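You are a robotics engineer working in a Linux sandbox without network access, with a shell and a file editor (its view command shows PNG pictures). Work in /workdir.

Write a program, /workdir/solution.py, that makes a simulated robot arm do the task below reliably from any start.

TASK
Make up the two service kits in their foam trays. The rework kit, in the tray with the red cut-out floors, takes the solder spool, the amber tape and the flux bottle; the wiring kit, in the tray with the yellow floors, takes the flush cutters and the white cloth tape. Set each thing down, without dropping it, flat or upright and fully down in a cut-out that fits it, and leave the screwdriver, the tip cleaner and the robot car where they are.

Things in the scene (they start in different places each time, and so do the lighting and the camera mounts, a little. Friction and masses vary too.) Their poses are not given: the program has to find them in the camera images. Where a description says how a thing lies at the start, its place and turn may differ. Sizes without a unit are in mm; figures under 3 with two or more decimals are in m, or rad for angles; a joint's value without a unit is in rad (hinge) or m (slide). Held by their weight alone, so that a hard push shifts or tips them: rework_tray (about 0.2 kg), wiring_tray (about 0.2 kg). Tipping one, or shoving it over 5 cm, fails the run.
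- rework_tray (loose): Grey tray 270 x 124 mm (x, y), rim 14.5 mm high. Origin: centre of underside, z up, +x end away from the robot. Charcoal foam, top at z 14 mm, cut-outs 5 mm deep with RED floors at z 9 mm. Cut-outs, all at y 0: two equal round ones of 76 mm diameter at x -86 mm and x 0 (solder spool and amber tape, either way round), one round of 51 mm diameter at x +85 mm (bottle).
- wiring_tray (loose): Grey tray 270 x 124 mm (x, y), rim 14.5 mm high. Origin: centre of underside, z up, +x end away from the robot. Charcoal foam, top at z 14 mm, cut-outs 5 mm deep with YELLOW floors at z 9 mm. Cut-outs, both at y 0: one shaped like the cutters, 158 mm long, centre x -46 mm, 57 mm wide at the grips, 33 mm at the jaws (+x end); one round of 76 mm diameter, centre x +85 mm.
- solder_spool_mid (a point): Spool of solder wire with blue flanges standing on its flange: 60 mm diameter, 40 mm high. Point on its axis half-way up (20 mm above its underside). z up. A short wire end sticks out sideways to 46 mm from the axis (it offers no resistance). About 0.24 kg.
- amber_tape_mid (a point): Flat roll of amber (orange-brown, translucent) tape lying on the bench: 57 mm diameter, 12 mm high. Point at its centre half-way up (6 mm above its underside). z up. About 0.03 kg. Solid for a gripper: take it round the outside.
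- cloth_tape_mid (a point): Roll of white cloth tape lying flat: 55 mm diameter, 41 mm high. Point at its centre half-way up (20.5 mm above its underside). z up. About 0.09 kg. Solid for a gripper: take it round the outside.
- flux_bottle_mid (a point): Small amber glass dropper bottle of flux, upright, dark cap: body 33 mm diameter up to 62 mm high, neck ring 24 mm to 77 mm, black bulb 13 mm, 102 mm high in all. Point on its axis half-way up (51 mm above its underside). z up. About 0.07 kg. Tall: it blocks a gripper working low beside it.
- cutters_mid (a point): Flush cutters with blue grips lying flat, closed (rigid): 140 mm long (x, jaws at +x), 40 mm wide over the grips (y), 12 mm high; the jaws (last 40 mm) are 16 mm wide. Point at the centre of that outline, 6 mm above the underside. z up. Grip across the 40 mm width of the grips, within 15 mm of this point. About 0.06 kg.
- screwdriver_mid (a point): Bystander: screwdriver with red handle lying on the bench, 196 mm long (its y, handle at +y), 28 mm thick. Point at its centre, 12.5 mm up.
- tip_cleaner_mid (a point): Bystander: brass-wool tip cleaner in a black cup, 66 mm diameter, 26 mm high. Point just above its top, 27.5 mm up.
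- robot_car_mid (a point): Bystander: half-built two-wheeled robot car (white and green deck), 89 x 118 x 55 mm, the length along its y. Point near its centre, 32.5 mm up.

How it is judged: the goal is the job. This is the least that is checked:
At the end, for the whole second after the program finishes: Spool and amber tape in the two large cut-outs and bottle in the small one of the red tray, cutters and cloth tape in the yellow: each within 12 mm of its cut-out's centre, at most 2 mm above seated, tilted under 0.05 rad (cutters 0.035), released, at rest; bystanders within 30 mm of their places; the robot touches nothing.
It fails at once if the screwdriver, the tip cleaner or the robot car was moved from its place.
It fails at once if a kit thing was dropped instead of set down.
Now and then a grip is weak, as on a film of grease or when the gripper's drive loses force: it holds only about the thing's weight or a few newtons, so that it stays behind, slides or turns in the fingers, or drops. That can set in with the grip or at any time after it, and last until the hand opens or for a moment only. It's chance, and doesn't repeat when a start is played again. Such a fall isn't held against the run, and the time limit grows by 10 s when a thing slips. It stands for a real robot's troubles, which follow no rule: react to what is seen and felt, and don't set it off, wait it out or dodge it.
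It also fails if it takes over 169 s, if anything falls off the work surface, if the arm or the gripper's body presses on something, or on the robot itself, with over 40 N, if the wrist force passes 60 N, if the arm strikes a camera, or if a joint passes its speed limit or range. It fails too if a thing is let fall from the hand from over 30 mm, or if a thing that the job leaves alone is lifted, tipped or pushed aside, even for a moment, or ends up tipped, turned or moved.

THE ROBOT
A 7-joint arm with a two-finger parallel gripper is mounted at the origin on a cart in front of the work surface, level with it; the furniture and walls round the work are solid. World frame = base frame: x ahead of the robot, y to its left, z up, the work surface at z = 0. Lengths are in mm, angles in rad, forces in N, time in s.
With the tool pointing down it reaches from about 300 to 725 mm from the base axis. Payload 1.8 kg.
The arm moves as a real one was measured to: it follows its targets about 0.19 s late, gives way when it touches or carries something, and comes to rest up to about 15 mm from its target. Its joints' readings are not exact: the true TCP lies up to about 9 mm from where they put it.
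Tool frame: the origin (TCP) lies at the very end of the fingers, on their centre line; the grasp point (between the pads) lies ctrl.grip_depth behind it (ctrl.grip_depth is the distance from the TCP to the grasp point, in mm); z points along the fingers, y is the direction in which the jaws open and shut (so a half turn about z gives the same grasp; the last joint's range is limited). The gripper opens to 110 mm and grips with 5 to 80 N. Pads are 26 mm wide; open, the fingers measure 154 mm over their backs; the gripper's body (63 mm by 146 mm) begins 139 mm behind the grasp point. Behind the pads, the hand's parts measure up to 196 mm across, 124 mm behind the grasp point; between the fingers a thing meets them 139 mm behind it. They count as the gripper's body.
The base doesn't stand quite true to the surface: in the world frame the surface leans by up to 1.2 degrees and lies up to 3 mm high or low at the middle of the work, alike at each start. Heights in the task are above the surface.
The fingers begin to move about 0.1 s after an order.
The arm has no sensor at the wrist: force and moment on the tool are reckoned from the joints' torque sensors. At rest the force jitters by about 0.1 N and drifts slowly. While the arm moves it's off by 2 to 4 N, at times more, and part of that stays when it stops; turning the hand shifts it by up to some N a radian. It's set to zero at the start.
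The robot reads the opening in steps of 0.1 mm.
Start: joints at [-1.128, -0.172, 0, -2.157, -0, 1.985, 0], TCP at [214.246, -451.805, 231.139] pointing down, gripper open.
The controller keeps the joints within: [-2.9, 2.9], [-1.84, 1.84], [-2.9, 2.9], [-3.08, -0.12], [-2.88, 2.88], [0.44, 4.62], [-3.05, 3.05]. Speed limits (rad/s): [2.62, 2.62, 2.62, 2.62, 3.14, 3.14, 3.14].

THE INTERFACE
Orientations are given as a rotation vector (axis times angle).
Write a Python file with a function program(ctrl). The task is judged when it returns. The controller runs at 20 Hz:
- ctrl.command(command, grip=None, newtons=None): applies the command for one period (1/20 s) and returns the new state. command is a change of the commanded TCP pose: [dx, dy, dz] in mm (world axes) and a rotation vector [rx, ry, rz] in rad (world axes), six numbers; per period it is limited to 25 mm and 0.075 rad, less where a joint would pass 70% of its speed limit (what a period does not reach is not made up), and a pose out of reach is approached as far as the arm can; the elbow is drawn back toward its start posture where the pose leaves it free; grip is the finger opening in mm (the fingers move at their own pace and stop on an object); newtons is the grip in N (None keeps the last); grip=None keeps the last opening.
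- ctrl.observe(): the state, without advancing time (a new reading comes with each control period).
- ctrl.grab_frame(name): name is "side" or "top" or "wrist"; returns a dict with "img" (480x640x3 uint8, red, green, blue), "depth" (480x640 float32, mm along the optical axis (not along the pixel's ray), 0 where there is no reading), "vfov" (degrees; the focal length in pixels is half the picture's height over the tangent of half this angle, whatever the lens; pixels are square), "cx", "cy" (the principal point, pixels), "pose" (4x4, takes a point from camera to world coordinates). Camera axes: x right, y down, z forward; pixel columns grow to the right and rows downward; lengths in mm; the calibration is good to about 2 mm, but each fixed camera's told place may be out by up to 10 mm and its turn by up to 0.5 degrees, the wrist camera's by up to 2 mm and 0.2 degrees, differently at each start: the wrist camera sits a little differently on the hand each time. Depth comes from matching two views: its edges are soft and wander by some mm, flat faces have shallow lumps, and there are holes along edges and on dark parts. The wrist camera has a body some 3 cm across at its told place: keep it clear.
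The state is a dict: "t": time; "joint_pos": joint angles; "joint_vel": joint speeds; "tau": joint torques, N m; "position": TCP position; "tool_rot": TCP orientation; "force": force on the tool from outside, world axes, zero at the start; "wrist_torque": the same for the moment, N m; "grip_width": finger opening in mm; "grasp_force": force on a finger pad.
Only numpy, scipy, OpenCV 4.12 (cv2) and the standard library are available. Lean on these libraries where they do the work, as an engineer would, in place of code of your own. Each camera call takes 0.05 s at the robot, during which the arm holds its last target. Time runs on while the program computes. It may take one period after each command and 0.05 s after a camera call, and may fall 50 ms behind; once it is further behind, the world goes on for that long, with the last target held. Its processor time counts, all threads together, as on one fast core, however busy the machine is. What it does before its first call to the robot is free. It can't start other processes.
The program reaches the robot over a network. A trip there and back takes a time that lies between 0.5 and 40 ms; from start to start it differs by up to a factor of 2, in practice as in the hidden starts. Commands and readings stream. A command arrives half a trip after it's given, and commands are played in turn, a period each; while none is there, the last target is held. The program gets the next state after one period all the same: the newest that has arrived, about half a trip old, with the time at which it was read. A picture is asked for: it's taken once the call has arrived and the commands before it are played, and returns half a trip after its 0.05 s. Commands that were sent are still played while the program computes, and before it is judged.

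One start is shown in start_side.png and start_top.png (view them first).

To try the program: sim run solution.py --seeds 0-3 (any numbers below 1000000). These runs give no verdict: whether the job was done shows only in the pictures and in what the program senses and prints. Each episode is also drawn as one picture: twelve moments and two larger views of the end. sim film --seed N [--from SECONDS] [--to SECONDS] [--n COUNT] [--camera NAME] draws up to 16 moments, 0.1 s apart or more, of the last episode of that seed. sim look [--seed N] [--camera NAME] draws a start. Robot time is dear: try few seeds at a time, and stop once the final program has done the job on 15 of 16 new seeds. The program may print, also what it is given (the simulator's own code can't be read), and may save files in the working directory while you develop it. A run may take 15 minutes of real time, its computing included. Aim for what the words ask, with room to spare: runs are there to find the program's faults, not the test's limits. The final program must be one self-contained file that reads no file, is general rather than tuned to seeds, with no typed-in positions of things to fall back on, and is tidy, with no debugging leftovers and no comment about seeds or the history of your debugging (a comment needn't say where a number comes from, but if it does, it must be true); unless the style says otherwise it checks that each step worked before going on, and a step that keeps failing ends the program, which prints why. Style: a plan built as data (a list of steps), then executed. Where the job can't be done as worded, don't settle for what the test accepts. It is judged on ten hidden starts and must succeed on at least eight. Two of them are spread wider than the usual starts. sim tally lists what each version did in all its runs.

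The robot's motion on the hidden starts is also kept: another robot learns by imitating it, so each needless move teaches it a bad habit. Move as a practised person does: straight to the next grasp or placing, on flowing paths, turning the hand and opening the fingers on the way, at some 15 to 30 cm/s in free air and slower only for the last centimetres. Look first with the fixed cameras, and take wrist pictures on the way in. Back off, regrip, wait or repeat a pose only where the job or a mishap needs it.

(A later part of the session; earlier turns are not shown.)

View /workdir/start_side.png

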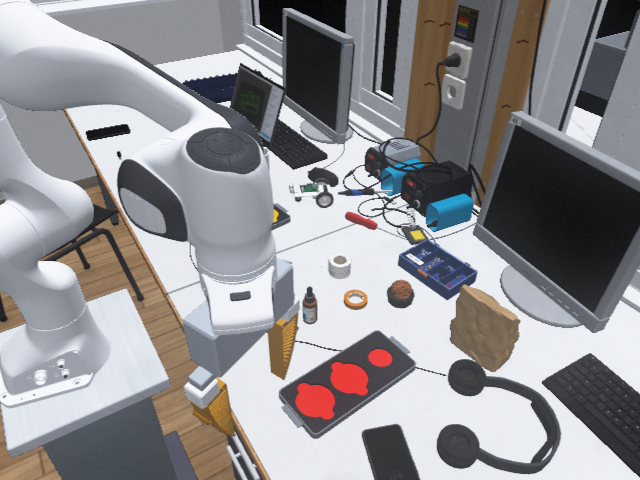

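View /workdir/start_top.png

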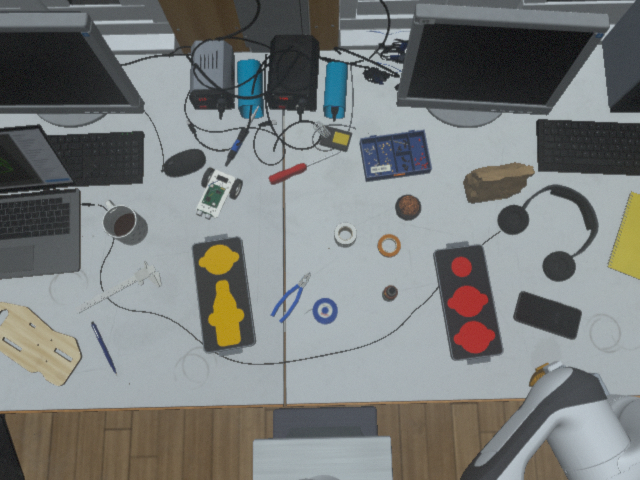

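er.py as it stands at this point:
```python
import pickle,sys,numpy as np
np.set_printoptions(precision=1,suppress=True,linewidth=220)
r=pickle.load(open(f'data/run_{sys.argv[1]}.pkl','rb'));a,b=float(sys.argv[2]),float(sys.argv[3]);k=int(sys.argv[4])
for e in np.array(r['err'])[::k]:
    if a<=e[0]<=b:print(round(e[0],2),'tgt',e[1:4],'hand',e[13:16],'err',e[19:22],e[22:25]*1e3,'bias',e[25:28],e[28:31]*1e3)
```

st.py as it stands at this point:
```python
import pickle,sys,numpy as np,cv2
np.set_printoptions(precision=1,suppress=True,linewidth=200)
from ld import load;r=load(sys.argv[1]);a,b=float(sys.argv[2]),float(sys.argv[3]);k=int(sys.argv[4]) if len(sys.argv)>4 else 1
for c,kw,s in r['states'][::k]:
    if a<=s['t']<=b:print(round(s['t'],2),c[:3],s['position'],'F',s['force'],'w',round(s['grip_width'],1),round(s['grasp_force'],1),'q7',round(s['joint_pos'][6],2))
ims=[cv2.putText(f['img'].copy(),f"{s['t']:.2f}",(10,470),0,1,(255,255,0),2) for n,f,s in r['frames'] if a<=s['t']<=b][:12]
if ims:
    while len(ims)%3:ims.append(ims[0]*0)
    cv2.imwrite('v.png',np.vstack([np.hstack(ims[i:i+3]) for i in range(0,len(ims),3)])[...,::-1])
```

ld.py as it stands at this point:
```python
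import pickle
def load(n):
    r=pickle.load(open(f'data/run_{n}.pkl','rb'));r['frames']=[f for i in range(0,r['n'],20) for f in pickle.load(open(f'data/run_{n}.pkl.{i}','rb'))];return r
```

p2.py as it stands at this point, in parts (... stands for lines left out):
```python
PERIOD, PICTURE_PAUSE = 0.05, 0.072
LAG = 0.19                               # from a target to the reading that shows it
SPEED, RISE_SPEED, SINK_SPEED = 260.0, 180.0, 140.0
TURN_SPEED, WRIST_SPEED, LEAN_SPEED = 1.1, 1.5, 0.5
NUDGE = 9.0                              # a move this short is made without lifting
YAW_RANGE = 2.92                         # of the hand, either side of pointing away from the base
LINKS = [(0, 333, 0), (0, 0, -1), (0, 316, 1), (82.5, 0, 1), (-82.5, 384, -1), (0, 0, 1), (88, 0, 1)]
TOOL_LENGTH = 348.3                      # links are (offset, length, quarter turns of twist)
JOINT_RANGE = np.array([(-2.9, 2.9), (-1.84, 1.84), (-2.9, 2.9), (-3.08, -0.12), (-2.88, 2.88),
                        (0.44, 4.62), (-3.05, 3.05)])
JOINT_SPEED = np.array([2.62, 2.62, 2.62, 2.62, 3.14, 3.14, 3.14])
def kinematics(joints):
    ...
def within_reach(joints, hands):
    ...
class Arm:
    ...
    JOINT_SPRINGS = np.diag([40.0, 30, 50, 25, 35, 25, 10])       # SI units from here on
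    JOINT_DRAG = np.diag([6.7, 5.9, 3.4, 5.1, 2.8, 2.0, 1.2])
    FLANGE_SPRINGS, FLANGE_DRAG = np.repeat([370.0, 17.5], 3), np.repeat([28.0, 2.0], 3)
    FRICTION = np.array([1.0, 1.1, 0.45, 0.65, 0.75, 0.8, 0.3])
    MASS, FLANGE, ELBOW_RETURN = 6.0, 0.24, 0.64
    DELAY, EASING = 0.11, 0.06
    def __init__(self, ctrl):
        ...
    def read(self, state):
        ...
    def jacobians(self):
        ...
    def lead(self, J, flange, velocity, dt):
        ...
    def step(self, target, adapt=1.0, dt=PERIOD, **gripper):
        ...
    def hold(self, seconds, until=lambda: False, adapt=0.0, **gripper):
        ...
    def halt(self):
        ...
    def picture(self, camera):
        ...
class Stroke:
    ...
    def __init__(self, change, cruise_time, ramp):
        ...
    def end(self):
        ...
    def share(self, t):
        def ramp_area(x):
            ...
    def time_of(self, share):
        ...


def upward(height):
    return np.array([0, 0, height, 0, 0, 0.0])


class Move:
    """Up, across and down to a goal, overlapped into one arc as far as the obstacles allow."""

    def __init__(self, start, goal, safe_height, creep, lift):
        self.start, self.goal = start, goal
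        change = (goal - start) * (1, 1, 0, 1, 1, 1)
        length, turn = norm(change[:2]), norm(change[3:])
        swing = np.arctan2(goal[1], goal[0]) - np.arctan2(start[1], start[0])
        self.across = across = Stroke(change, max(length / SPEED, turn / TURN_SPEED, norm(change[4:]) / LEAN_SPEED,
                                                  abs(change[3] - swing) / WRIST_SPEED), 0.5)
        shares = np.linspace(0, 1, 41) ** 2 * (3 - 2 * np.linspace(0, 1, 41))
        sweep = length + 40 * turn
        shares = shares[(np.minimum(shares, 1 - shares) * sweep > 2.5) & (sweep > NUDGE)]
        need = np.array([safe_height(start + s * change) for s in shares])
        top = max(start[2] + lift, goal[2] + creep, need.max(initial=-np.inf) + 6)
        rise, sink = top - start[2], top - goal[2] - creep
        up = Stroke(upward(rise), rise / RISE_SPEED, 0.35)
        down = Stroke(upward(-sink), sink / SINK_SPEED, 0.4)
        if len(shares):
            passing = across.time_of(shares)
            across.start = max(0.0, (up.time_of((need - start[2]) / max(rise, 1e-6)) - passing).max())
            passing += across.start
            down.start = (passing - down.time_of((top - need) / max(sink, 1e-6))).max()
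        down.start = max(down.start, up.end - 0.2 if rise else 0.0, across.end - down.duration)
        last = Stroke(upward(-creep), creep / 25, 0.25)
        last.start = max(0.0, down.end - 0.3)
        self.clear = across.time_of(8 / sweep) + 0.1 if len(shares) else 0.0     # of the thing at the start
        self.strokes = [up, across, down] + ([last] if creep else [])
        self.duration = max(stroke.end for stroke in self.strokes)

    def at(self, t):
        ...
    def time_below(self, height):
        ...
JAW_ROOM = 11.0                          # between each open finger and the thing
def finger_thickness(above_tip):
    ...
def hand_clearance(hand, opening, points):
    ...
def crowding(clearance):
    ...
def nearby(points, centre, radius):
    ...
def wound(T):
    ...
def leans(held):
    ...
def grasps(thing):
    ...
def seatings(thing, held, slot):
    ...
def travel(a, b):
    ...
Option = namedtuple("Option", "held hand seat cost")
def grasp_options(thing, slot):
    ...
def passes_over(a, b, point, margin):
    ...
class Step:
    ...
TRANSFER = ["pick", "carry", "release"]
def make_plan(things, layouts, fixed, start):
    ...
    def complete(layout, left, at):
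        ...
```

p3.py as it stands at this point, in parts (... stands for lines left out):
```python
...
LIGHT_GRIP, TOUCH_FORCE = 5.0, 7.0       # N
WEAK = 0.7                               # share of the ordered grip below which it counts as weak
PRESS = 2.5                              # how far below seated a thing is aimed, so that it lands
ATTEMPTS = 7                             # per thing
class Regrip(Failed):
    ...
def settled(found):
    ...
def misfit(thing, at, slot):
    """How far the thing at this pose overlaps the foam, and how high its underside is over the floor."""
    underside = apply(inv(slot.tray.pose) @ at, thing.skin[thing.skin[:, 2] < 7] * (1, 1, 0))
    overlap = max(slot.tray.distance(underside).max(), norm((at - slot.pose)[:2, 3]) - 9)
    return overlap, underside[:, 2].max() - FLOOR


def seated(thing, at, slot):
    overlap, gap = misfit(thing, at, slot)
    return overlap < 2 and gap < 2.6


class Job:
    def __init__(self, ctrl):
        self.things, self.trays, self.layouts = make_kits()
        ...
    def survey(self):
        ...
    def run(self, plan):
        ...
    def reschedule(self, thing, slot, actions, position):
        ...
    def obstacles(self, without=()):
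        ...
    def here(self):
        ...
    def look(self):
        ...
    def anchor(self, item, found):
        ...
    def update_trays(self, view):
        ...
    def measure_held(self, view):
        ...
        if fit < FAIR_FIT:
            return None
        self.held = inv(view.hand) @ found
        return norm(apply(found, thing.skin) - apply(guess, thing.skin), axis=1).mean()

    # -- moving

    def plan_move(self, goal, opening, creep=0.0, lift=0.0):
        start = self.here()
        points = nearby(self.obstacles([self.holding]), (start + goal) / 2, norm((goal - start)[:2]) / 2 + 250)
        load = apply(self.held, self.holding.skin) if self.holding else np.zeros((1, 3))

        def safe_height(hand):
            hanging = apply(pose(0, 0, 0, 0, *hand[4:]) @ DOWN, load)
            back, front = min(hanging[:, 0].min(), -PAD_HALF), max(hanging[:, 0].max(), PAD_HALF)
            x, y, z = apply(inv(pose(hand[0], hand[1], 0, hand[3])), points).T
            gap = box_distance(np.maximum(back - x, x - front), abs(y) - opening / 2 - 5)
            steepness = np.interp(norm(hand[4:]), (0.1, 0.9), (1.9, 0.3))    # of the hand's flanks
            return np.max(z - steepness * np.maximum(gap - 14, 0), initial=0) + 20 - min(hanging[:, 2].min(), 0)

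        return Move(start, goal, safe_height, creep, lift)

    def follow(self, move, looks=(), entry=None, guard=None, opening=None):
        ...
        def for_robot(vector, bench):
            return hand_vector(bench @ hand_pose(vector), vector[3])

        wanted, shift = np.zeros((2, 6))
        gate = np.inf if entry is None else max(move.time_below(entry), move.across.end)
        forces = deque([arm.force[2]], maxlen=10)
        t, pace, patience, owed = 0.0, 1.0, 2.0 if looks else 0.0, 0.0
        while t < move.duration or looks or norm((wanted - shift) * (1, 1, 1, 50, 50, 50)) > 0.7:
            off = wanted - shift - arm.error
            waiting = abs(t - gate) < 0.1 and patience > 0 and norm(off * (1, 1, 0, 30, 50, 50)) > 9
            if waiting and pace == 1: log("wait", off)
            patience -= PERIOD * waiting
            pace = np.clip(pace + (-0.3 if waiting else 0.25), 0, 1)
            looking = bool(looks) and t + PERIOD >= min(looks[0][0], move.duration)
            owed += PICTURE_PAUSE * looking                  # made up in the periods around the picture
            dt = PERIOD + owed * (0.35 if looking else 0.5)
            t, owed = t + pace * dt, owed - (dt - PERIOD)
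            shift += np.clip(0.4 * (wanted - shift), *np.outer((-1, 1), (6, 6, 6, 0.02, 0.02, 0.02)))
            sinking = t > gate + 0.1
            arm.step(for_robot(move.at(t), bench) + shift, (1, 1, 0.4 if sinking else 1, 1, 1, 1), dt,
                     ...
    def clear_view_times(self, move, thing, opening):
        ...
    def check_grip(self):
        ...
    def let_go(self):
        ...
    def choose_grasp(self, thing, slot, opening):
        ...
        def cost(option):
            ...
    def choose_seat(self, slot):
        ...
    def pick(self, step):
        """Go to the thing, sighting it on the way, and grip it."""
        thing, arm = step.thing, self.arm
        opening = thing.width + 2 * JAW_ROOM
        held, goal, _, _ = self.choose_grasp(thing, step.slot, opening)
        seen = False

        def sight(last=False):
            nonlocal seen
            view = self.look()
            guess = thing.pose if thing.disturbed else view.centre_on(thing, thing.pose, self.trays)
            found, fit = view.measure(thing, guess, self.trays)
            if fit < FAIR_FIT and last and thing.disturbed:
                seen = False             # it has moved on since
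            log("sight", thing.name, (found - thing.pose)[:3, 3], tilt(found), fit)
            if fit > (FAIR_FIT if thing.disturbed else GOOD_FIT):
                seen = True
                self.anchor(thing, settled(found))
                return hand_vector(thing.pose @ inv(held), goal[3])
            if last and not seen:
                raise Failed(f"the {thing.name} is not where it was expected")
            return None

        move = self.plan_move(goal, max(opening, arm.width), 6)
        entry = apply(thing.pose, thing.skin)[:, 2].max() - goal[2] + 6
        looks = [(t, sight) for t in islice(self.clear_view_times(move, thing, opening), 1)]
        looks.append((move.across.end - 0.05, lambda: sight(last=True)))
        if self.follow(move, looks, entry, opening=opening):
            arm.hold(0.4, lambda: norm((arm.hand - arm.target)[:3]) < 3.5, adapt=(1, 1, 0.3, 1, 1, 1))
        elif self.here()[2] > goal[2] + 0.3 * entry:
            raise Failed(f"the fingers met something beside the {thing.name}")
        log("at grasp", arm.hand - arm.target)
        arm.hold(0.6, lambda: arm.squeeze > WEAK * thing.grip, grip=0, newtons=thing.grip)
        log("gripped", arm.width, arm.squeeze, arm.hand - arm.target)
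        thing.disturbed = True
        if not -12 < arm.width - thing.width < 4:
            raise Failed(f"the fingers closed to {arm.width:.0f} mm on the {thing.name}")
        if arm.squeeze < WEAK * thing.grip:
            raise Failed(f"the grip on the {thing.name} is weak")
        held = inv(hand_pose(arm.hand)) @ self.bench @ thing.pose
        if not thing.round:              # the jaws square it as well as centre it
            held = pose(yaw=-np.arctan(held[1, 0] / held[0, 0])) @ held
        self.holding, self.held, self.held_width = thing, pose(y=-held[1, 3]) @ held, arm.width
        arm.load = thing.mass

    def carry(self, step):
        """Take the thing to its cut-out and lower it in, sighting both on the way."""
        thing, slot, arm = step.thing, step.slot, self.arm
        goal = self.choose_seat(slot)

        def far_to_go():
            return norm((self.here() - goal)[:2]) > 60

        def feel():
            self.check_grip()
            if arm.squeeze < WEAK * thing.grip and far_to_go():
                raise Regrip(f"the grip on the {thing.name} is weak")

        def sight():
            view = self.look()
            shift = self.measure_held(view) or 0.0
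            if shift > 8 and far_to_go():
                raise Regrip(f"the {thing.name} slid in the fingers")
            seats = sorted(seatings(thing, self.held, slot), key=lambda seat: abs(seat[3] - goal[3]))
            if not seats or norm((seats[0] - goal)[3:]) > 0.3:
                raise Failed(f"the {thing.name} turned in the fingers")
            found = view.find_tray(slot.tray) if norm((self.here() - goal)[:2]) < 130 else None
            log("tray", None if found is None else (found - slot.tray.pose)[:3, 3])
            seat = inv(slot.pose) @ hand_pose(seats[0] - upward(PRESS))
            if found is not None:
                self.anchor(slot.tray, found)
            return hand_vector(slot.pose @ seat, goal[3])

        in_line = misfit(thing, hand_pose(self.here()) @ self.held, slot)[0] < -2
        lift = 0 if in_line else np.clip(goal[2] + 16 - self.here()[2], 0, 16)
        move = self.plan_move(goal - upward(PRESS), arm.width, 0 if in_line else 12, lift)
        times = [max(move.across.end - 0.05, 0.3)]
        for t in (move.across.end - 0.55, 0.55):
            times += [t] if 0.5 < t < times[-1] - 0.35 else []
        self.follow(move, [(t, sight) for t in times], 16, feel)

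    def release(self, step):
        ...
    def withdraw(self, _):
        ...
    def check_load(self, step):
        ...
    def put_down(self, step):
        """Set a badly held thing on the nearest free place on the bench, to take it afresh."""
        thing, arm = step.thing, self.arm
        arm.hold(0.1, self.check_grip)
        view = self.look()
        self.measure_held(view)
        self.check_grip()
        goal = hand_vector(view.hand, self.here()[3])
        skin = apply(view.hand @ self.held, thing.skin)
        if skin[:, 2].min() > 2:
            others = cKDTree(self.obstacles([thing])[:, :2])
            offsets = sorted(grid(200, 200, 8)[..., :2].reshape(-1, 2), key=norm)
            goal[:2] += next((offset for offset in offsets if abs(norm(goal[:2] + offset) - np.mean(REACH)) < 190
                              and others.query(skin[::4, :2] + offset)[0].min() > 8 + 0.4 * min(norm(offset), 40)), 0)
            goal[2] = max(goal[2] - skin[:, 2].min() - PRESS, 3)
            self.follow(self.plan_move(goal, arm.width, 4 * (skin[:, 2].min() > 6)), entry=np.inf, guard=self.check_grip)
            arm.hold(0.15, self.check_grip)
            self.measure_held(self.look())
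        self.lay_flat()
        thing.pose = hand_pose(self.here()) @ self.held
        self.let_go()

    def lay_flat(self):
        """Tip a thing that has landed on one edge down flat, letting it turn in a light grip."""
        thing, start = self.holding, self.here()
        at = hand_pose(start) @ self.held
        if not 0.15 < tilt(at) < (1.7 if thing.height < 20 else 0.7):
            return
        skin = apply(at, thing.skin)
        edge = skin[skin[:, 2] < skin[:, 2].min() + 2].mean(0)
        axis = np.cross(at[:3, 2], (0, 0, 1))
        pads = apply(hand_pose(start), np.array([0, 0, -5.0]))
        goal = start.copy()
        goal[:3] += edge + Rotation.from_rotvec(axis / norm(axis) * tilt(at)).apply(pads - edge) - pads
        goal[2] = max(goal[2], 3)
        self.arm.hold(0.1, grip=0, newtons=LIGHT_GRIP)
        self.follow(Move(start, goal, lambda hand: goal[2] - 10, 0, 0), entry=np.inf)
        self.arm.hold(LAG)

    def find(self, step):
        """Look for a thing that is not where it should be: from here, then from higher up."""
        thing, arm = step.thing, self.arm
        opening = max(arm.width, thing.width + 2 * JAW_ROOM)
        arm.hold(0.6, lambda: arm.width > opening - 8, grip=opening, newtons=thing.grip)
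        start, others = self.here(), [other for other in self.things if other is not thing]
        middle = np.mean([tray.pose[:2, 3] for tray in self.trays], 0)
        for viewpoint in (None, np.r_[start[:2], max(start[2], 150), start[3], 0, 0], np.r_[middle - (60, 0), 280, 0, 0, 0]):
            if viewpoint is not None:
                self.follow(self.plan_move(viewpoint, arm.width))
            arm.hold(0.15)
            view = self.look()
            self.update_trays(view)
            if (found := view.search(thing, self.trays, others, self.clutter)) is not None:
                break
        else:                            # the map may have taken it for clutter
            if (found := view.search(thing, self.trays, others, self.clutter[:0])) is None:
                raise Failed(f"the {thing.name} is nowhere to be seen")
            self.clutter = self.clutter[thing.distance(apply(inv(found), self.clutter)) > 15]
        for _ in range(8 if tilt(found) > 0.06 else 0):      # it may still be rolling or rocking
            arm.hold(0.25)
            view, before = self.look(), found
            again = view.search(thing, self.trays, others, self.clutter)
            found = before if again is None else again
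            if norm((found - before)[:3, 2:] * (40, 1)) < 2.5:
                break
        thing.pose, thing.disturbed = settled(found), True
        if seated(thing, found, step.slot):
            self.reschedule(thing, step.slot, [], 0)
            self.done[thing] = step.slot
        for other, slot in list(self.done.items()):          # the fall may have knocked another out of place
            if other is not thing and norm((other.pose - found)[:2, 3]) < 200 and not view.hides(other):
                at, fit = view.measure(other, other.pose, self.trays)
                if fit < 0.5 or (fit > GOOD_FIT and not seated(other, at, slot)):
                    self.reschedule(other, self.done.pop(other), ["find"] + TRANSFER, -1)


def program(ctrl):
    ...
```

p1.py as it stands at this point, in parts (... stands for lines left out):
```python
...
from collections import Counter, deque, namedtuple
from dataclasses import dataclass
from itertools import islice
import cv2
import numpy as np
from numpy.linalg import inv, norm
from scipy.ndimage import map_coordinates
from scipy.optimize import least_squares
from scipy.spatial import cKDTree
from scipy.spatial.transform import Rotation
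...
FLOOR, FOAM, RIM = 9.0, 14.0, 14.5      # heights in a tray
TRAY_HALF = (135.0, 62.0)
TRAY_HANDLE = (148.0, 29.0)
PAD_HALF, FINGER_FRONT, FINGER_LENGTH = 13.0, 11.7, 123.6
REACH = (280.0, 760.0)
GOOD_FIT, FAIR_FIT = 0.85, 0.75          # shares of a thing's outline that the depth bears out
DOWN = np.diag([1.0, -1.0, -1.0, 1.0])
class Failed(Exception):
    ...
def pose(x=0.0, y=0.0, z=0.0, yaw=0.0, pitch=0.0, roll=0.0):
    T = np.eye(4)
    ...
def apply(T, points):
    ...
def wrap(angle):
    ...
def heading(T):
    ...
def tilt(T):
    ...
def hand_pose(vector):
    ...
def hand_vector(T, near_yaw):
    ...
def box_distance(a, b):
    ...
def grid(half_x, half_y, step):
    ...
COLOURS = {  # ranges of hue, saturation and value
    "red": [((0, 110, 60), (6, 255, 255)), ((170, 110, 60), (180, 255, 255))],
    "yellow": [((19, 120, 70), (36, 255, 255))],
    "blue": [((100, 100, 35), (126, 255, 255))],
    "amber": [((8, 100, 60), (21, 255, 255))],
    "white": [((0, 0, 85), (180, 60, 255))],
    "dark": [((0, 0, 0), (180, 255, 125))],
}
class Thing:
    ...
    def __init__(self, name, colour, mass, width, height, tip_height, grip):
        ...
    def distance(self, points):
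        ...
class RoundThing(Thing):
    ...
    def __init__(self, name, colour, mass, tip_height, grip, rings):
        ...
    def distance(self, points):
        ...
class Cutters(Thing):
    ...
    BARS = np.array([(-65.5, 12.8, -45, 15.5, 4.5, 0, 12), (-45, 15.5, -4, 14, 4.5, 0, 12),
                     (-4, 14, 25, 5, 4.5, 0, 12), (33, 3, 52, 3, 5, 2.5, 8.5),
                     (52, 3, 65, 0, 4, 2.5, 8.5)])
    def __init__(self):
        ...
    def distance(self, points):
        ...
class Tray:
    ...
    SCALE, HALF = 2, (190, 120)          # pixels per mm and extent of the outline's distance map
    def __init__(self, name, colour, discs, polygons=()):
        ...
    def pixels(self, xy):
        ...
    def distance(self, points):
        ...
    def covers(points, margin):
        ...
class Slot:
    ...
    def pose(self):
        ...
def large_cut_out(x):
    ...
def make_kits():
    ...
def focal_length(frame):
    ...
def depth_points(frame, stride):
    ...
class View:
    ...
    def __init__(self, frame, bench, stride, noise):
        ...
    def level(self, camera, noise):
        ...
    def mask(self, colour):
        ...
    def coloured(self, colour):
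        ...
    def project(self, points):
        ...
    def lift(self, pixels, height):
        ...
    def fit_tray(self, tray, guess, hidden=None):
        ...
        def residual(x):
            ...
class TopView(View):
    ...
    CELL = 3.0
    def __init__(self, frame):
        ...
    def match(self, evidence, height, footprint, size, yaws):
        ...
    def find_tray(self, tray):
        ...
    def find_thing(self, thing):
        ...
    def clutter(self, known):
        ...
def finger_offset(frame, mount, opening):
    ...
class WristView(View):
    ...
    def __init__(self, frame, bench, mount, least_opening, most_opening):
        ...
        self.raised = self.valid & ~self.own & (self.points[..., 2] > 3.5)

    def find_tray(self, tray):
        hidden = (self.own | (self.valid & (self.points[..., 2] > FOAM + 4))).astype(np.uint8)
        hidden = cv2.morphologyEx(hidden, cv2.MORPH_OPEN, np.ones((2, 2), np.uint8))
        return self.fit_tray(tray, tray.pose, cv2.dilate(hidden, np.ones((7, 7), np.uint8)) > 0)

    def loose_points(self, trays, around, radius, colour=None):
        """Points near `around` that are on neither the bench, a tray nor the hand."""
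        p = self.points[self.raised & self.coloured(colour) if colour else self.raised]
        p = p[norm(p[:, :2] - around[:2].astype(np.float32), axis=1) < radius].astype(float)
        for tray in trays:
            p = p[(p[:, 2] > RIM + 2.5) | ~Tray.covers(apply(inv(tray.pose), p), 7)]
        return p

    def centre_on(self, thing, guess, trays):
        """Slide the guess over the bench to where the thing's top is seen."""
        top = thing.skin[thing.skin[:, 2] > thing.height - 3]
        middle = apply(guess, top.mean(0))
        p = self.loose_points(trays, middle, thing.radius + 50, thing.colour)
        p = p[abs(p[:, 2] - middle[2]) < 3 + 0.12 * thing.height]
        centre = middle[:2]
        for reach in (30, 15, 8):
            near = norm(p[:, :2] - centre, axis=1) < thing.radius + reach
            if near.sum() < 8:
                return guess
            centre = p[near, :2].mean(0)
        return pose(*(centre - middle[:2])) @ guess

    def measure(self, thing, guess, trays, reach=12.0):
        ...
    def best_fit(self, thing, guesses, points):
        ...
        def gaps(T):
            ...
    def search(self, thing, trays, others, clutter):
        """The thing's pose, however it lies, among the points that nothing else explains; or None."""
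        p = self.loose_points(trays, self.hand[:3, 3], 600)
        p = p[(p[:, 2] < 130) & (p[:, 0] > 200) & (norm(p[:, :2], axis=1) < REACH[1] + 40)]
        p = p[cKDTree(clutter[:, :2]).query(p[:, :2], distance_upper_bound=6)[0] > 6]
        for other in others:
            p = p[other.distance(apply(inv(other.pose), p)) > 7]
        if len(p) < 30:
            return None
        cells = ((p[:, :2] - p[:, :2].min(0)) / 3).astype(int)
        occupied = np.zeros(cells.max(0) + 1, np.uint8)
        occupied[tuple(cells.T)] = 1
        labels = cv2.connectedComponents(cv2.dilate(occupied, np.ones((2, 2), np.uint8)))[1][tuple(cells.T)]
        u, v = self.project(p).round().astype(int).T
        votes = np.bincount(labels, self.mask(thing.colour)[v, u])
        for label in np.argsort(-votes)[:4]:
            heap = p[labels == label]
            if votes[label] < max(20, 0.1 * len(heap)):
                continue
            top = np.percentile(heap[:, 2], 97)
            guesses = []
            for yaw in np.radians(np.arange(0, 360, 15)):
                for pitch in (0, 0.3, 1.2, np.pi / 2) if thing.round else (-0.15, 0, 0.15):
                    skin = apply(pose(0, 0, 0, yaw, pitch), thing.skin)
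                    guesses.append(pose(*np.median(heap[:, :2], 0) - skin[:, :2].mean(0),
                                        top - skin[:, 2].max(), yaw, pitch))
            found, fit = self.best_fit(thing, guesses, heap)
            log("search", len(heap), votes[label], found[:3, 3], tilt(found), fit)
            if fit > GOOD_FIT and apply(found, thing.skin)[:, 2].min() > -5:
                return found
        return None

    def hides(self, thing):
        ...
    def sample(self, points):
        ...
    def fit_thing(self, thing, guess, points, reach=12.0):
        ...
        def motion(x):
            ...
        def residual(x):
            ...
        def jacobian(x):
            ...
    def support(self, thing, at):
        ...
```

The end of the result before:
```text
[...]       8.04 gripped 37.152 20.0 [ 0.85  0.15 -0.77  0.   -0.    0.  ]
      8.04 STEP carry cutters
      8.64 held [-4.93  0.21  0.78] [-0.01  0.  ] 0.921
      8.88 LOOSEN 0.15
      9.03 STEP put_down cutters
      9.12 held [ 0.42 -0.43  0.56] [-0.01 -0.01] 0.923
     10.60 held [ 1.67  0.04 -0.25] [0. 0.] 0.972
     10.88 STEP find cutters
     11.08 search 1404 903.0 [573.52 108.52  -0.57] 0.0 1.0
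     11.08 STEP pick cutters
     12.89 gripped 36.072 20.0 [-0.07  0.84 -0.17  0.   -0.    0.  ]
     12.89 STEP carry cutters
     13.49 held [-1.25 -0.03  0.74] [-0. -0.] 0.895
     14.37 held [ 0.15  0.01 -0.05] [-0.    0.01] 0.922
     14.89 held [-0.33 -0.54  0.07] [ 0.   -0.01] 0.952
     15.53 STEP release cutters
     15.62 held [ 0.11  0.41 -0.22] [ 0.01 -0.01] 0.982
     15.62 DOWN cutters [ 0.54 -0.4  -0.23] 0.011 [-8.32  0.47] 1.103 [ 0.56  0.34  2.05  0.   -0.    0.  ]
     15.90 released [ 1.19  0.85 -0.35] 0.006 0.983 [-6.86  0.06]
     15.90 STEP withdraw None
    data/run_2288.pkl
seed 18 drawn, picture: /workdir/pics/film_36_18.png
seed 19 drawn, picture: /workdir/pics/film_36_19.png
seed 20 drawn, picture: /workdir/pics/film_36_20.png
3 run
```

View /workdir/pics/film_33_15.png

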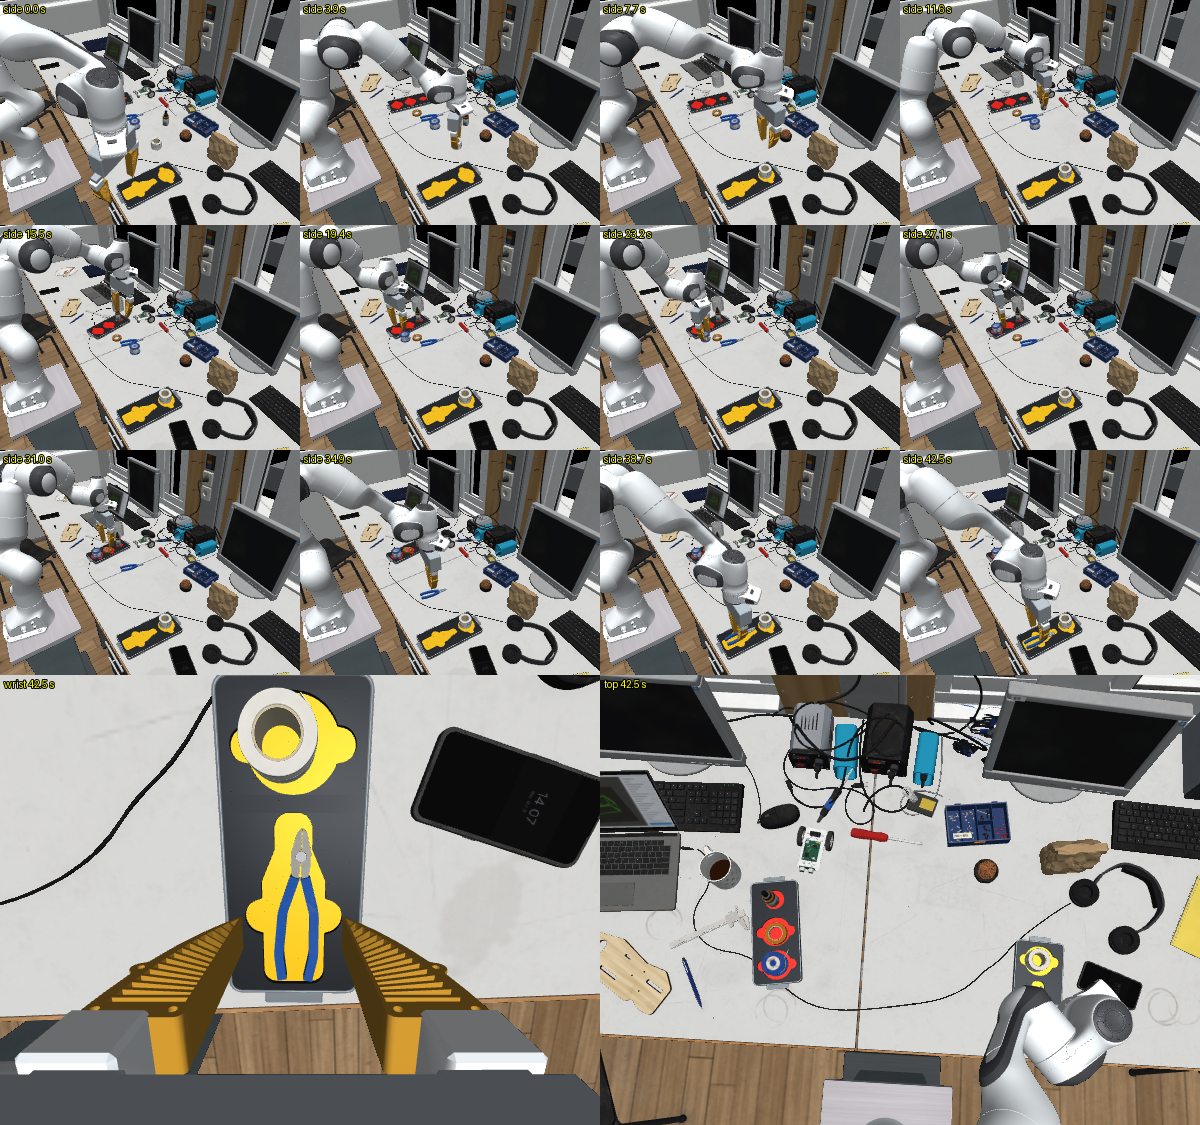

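```bash
cd /workdir; sed -n '/seed 20: ran/,/5.95/p' o.txt; python3 er.py 2288 3.3 4.4 1 | cut -c1-90; python3 st.py 2288 3.0 6.1 1 | head -28
```

View /workdir/v.png

```text
seed 20: ran (18.27 s, 1.02 s of it while the program computed)
  peaks (forces smoothed over 0.04 s; joint_speed as a share of its limit): {'wrist_N': 6.52, 'joint_speed': 0.3}
  printed:
    4.3 s: the fingers met something beside the cutters; trying again.
    9.0 s: the grip on the cutters is weak; trying again.
    Both kits are made up.
      0.00 STEP pick cutters
      3.98 sight cutters [14.59  6.59 -0.58] 0.005 0.972
      3.98 wait [ 15.44   5.55 -10.47   0.04  -0.02   0.02]
      4.26 STEP find cutters
      4.46 search 1450 855.0 [592.57  83.2    8.5 ] 0.093 0.729
      5.95 search 546 319.0 [592.52  88.27  -0.83] 0.009 0.949
3.33 tgt [519.4  30.2 113.2] hand [489.9 -15.2 140.3] err [-3.5 -4.9 -0. ] [-2.1 -8.3 -5.9
3.38 tgt [526.4  41.  106. ] hand [497.3  -4.5 133.7] err [-3.  -5.1  0.6] [-1.7 -8.7 -5.4
3.43 tgt [533.3  51.8  98.7] hand [504.7   6.3 126.8] err [-2.6 -5.1  1. ] [-1.5 -8.5 -5. 
3.48 tgt [540.3  62.6  91.5] hand [511.9  17.3 119.9] err [-2.3 -4.9  1.3] [-1.3 -8.  -4.4
3.53 tgt [547.2  73.4  84.2] hand [519.2  28.5 112.8] err [-2.1 -4.6  1.5] [-1.  -7.1 -3.9
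3.58 tgt [553.9  83.8  77. ] hand [526.4  40.1 105.6] err [-1.8 -3.8  1.5] [-0.5 -5.6 -3.3
3.63 tgt [560.   93.2  69.8] hand [533.6  52.2  98.5] err [-1.6 -2.5  1.7] [ 0.1 -3.7 -2.4
3.68 tgt [565.3 101.4  62.6] hand [540.6  64.3  91.3] err [-1.4 -1.   1.8] [ 0.5 -1.3 -1.7
3.73 tgt [569.5 107.9  55.4] hand [547.4  76.1  84.2] err [-1.2  0.4  1.8] [ 0.4  1.2 -1.1
3.78 tgt [572.7 112.8  48.3] hand [553.8  86.9  76.8] err [-1.1  1.6  1.7] [ 0.1  3.6 -1.1
3.83 tgt [574.9 116.   41.3] hand [559.5  96.2  69.2] err [-1.   2.3  1.3] [-0.6  5.4 -1.8
3.88 tgt [576.1 117.8  35. ] hand [564.3 103.8  61.3] err [-0.9  2.5  0.6] [-1.4  6.6 -3.1
3.93 tgt [576.6 118.4  29.6] hand [568.2 109.6  53.1] err [-0.9  2.4 -0.5] [-2.1  7.1 -4.8
3.98 tgt [576.7 118.4  23.4] hand [571.1 113.6  44.9] err [-2.   0.4  1.5] [-2.3  7.1 -6.5
4.11 tgt [582.1 120.8  16.9] hand [574.8 117.9  26.2] err [-0.3  1.7 -8.2] [-2.7  5.3 -8.3
4.16 tgt [585.3 122.1  12.5] hand [575.  118.4  20. ] err [-2.   0.5 -7.5] [ -5.    5.7 -1
4.21 tgt [587.3 123.    9.7] hand [575.8 118.8  15.5] err [-3.6 -0.5 -6.7] [ -7.7   6.1 -1
4.26 tgt [588.4 123.4   7.9] hand [579.3 119.7  13.5] err [-2.6 -0.9 -4.5] [-9.1  4.6 -7.4
4.31 tgt [586.1 122.4  11.4] hand [584.6 121.3  14. ] err [ 0.6 -0.2 -0.6] [-9.6  1.8  0.8
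4.36 tgt [586.1 122.4  11.4] hand [587.3 122.2  13.4] err [ 1.5 -0.1  1.5] [-8.6 -0.5  2.7
3.03 [ 7.8  9.9 -6.8] [448.4 -75.6 180.1] F [ 0.9 -0.1  1.9] w 62.0 0.0 q7 0.92
3.08 [ 7.6 11.3 -7.3] [454.8 -64.7 172.7] F [0.1 0.3 1.8] w 62.0 0.0 q7 0.95
3.13 [ 7.5 11.5 -7.5] [461.2 -55.  165.8] F [-0.7  0.6  2.7] w 62.0 0.0 q7 0.99
3.18 [ 7.5 11.5 -7.5] [467.9 -45.6 159.3] F [-1.6  0.2  0.1] w 62.0 0.0 q7 1.03
3.23 [ 7.5 11.6 -7.5] [475.1 -35.8 153.1] F [ 0.9 -0.2  1.6] w 62.0 0.0 q7 1.07
3.28 [ 7.5 11.6 -7.5] [482.5 -25.6 146.8] F [0.8 0.5 1.9] w 62.0 0.0 q7 1.11
3.33 [ 7.4 11.7 -7.5] [489.9 -15.2 140.3] F [0.8 1.  1.5] w 62.0 0.0 q7 1.15
3.38 [ 7.4 11.7 -7.5] [497.3  -4.5 133.7] F [-0.9  1.5  2.7] w 62.0 0.0 q7 1.19
3.43 [ 7.4 11.7 -7.5] [504.7   6.3 126.8] F [1.1 0.2 3.1] w 62.0 0.0 q7 1.23
3.48 [ 7.3 11.7 -7.5] [511.9  17.3 119.9] F [0.7 1.1 2.8] w 62.0 0.0 q7 1.27
3.53 [ 7.2 11.6 -7.5] [519.2  28.5 112.8] F [-0.5 -0.8  1.4] w 62.0 0.0 q7 1.31
3.58 [ 6.6 10.5 -7.5] [526.4  40.1 105.6] F [-0.1 -1.9  2.4] w 62.0 0.0 q7 1.35
3.63 [ 5.6  7.8 -7.5] [533.6  52.2  98.5] F [1.1 0.8 2.7] w 62.0 0.0 q7 1.39
3.68 [ 4.4  5.9 -7.4] [540.6  64.3  91.3] F [1.1 0.6 2.1] w 62.0 0.0 q7 1.43
3.73 [ 3.1  4.6 -7.2] [547.4  76.1  84.2] F [0.9 0.2 2.6] w 62.0 0.0 q7 1.47
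3.78 [ 1.8  2.9 -7. ] [553.8  86.9  76.8] F [-0.4  0.9  2.6] w 62.0 0.0 q7 1.5
3.83 [ 0.8  1.6 -6.6] [559.5  96.2  69.2] F [-1.5  0.5  3.5] w 62.0 0.0 q7 1.53
3.88 [ 0.4  0.6 -5.3] [564.3 103.8  61.3] F [-0.9  1.8  1.6] w 62.0 0.0 q7 1.55
3.93 [ 0.1  0.2 -3.7] [568.2 109.6  53.1] F [0.1 1.1 4.2] w 62.0 0.0 q7 1.57
3.98 [-0.4  2.1 -8.7] [571.1 113.6  44.9] F [1.2 2.2 1. ] w 62.0 0.0 q7 1.59
4.11 [12.2  6.1 -2.7] [574.8 117.9  26.2] F [1.9 2.2 2.1] w 62.0 0.0 q7 1.61
4.16 [ 0.4  0.2 -3.1] [575.  118.4  20. ] F [1.1 1.4 1.8] w 62.0 0.0 q7 1.61
4.21 [ 0.   0.  -2.8] [575.8 118.8  15.5] F [ 0.3 -0.5  0.2] w 62.0 0.0 q7 1.61
4.26 [ 0.1 -0.1 -1.6] [579.3 119.7  13.5] F [ 0.5  0.6 10. ] w 62.0 5.0 q7 1.61
4.31 [-8.4 -3.5 16.1] [584.6 121.3  14. ] F [0.4 0.7 3.5] w 62.0 0.0 q7 1.61
4.36 [-1.5  4.3 -8.7] [587.3 122.2  13.4] F [-0.2  2.1  4.3] w 62.0 0.2 q7 1.61
4.41 [-1.4 -0.4  1. ] [588.  122.7  12.6] F [-0.5  2.   2.6] w 62.0 0.0 q7 1.61
4.46 [-1.1 -0.5  0.6] [587.8 122.7  12.3] F [-0.7  1.3  3. ] w 62.0 0.0 q7 1.61
```

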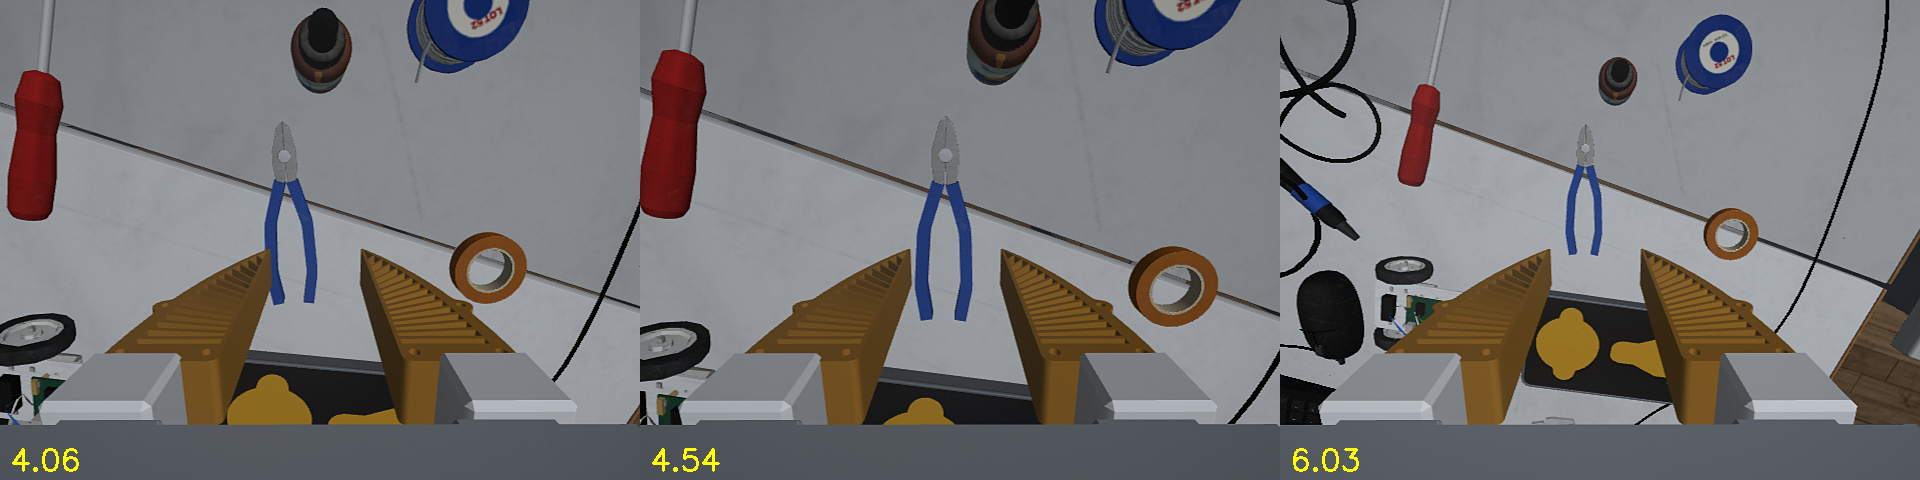

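```bash
cd /workdir; python3 - <<'E'
def rep(a,b):
    global s
    assert a in s,a
    s=s.replace(a,b)
s=open('p2.py').read()
rep('''    """Up, across and down to a goal, overlapped into one arc as far as the obstacles allow."""

    def __init__(self, start, goal, safe_height, creep, lift):''','''    """Up, across and down to a goal, overlapped into one arc as far as the obstacles allow.

    It rises by at least `lift`, comes into line at least `hover` over the goal, and goes the
    last `creep` slowly.
    """

    def __init__(self, start, goal, safe_height, creep=0.0, lift=0.0, hover=0.0):''')
rep('''        top = max(start[2] + lift''','''        if len(shares):
            shares, need = np.r_[shares, 0.9999], np.r_[need, goal[2] + hover]
        top = max(start[2] + lift''')
open('p2.py','w').write(s)
s=open('p3.py').read()
rep("def plan_move(self, goal, opening, creep=0.0, lift=0.0):","def plan_move(self, goal, opening, **shape):");rep("safe_height, creep, lift)","safe_height, **shape)")
rep('''        move = self.plan_move(goal, max(opening, arm.width), 6)
        entry = apply(thing.pose, thing.skin)[:, 2].max() - goal[2] + 6
        looks = [(t, sight) for t in islice(self.clear_view_times(move, thing, opening), 1)]
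''','''        entry = apply(thing.pose, thing.skin)[:, 2].max() - goal[2] + 8
        for hover in (12, 12 if thing.disturbed else 40):    # without an early look, leave height to correct in
            move = self.plan_move(goal, max(opening, arm.width), creep=6, hover=entry + hover)
            looks = [(t, sight) for t in islice(self.clear_view_times(move, thing, opening), 1)]
            if looks:
                break
''')
rep("arm.width, 0 if in_line else 12, lift)","arm.width, creep=0 if in_line else 12, lift=lift, hover=22)")
rep("arm.width, 4 * (skin[:, 2].min() > 6))","arm.width, creep=4 * (skin[:, 2].min() > 6))")
rep("goal[2] - 10, 0, 0)","goal[2] - 10)")
rep("waiting = abs(t - gate) < 0.1 and","waiting = gate - 0.2 < t < gate + 0.1 and")
rep("            sinking = t > gate + 0.1\n","            sinking = t > gate\n")
rep('''def seated(thing, at, slot):
    overlap, gap = misfit(thing, at, slot)
    return overlap < 2 and gap < 2.6''','''def seated(thing, at, slot, room=-1.0):
    """Whether the thing is down on the floor of its cut-out, with this much room to the foam."""
    overlap, gap = misfit(thing, at, slot)
    return overlap < -room and gap < 2.6''')
rep("if seated(thing, found, step.slot):","if seated(thing, found, step.slot, room=2):")
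open('p3.py','w').write(s)
s=open('p1.py').read()
rep('''    def loose_points(self, trays, around, radius, colour=None):
        """Points near `around` that are on neither the bench, a tray nor the hand."""
        p = self.points[self.raised & self.coloured(colour) if colour else self.raised]''','''    def loose_points(self, trays, around, radius, among=True):
        """Points near `around` that are on neither the bench, a tray nor the hand."""
        p = self.points[self.raised & among]''')
rep("thing.radius + 50, thing.colour)","thing.radius + 50, self.coloured(thing.colour))")
rep('''        p = self.loose_points(trays, self.hand[:3, 3], 600)
''','''        depth, square = self.local[..., 2].copy(), np.ones((3, 3), np.uint8)
        step = cv2.dilate(depth, square) - cv2.erode(np.where(self.valid, depth, np.float32(1e4)), square)
        p = self.loose_points(trays, self.hand[:3, 3], 600, step < 16)       # depth is smeared across big steps
''')
rep("top = np.percentile(heap[:, 2], 97)","top = np.percentile(heap[:, 2], 97 if thing.height > 20 else 75)")
open('p1.py','w').write(s)
E
cat > ts.py <<'E'
import pickle,glob,time
from ld import load
_rec={};log=lambda *a:print('   ',*a)
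exec(open('p1.py').read()+open('p2.py').read()+open('p3.py').read())
np.set_printoptions(precision=2,suppress=True,linewidth=200)
class C:
    def __init__(s,r):s.f=r['frames'];s.i=0
    def observe(s):return s.f[s.i][2]
    def grab_frame(s,n):
        while s.f[s.i][0]!=n:s.i+=1
        return s.f[s.i][1]
for n,t,name in[(2288,4.54,'cutters'),(2211,6.1,'cutters'),(2211,7.2,'cutters'),(2096,26.45,'amber tape'),(2098,39,'cutters'),(2210,19.4,'solder spool'),(2210,5.62,'cloth tape'),(2098,16.38,'flux bottle'),(2097,16.3,'cloth tape'),(2097,31.8,'flux bottle'),(2213,30.98,'flux bottle')]:
    r=load(n);c=C(r);j=Job(c);j.survey();c.i=int(np.argmin([abs(f[2]['t']-t) for f in r['frames']]));j.arm.read(c.observe());v=j.look();j.update_trays(v);th=[x for x in j.things if x.name==name][0]
    print(n,t,name);v.search(th,j.trays,[],j.clutter)
E
OMP_NUM_THREADS=1 python3 ts.py
```

```text
2288 4.54 cutters
    search 1445 831.0 [534.55 -62.79  28.78] 0.043294100170085455 0.5714285714285714
    search 1305 831.0 [605.44  98.39  -0.62] 0.0009080798123593717 1.0
2211 6.1 cutters
    search 591 544.0 [500.5  -57.35  -0.72] 0.0019419901284671178 0.9871794871794872
2211 7.2 cutters
    search 552 387.0 [449.73 -82.89  -0.84] 0.011189871114614544 0.9915254237288136
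2096 26.45 amber tape
    search 678 498.0 [520.17  87.01  -0.05] 0.0017342633301436145 1.0
2098 39 cutters
    search 1680 1004.0 [ 426.78 -218.22   28.59] 0.008511651824263413 0.5037191910256926
    search 889 602.0 [ 584.11 -105.3    -0.68] 0.010236526863805951 0.9830508474576272
2210 19.4 solder spool
    search 1545 1188.0 [557.92  92.67 -28.89] 0.007121117989209202 0.3133284241531665
    search 436 355.0 [443.11 202.24   1.04] 0.06069468323944296 0.967391304347826
2210 5.62 cloth tape
    search 861 779.0 [ 460.22 -376.33   30.85] 1.651288541712749 0.6386554621848739
2098 16.38 flux bottle
    search 690 354.0 [583.97 -28.34  16.58] 1.5789327436348444 0.9954128440366973
2097 16.3 cloth tape
    search 1255 1209.0 [641.13 170.84  31.14] 1.737883290508569 0.5916666666666667
    search 989 974.0 [532.94 422.47 -34.97] 0.046670194064355686 0.36378187638691845
    search 316 52.0 [461.32 247.77 -20.7 ] 0.0015067282425647855 0.44537815126050423
    search 236 45.0 [504.59  -1.28  12.1 ] 1.5282794892526361 0.46308724832214765
2097 31.8 flux bottle
    search 516 515.0 [ 546.5  -216.61   -0.94] 0.018684325943352967 1.0
2213 30.98 flux bottle
    search 700 430.0 [548.95 -32.15  16.1 ] 1.5713345759407156 0.9900990099009901
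```

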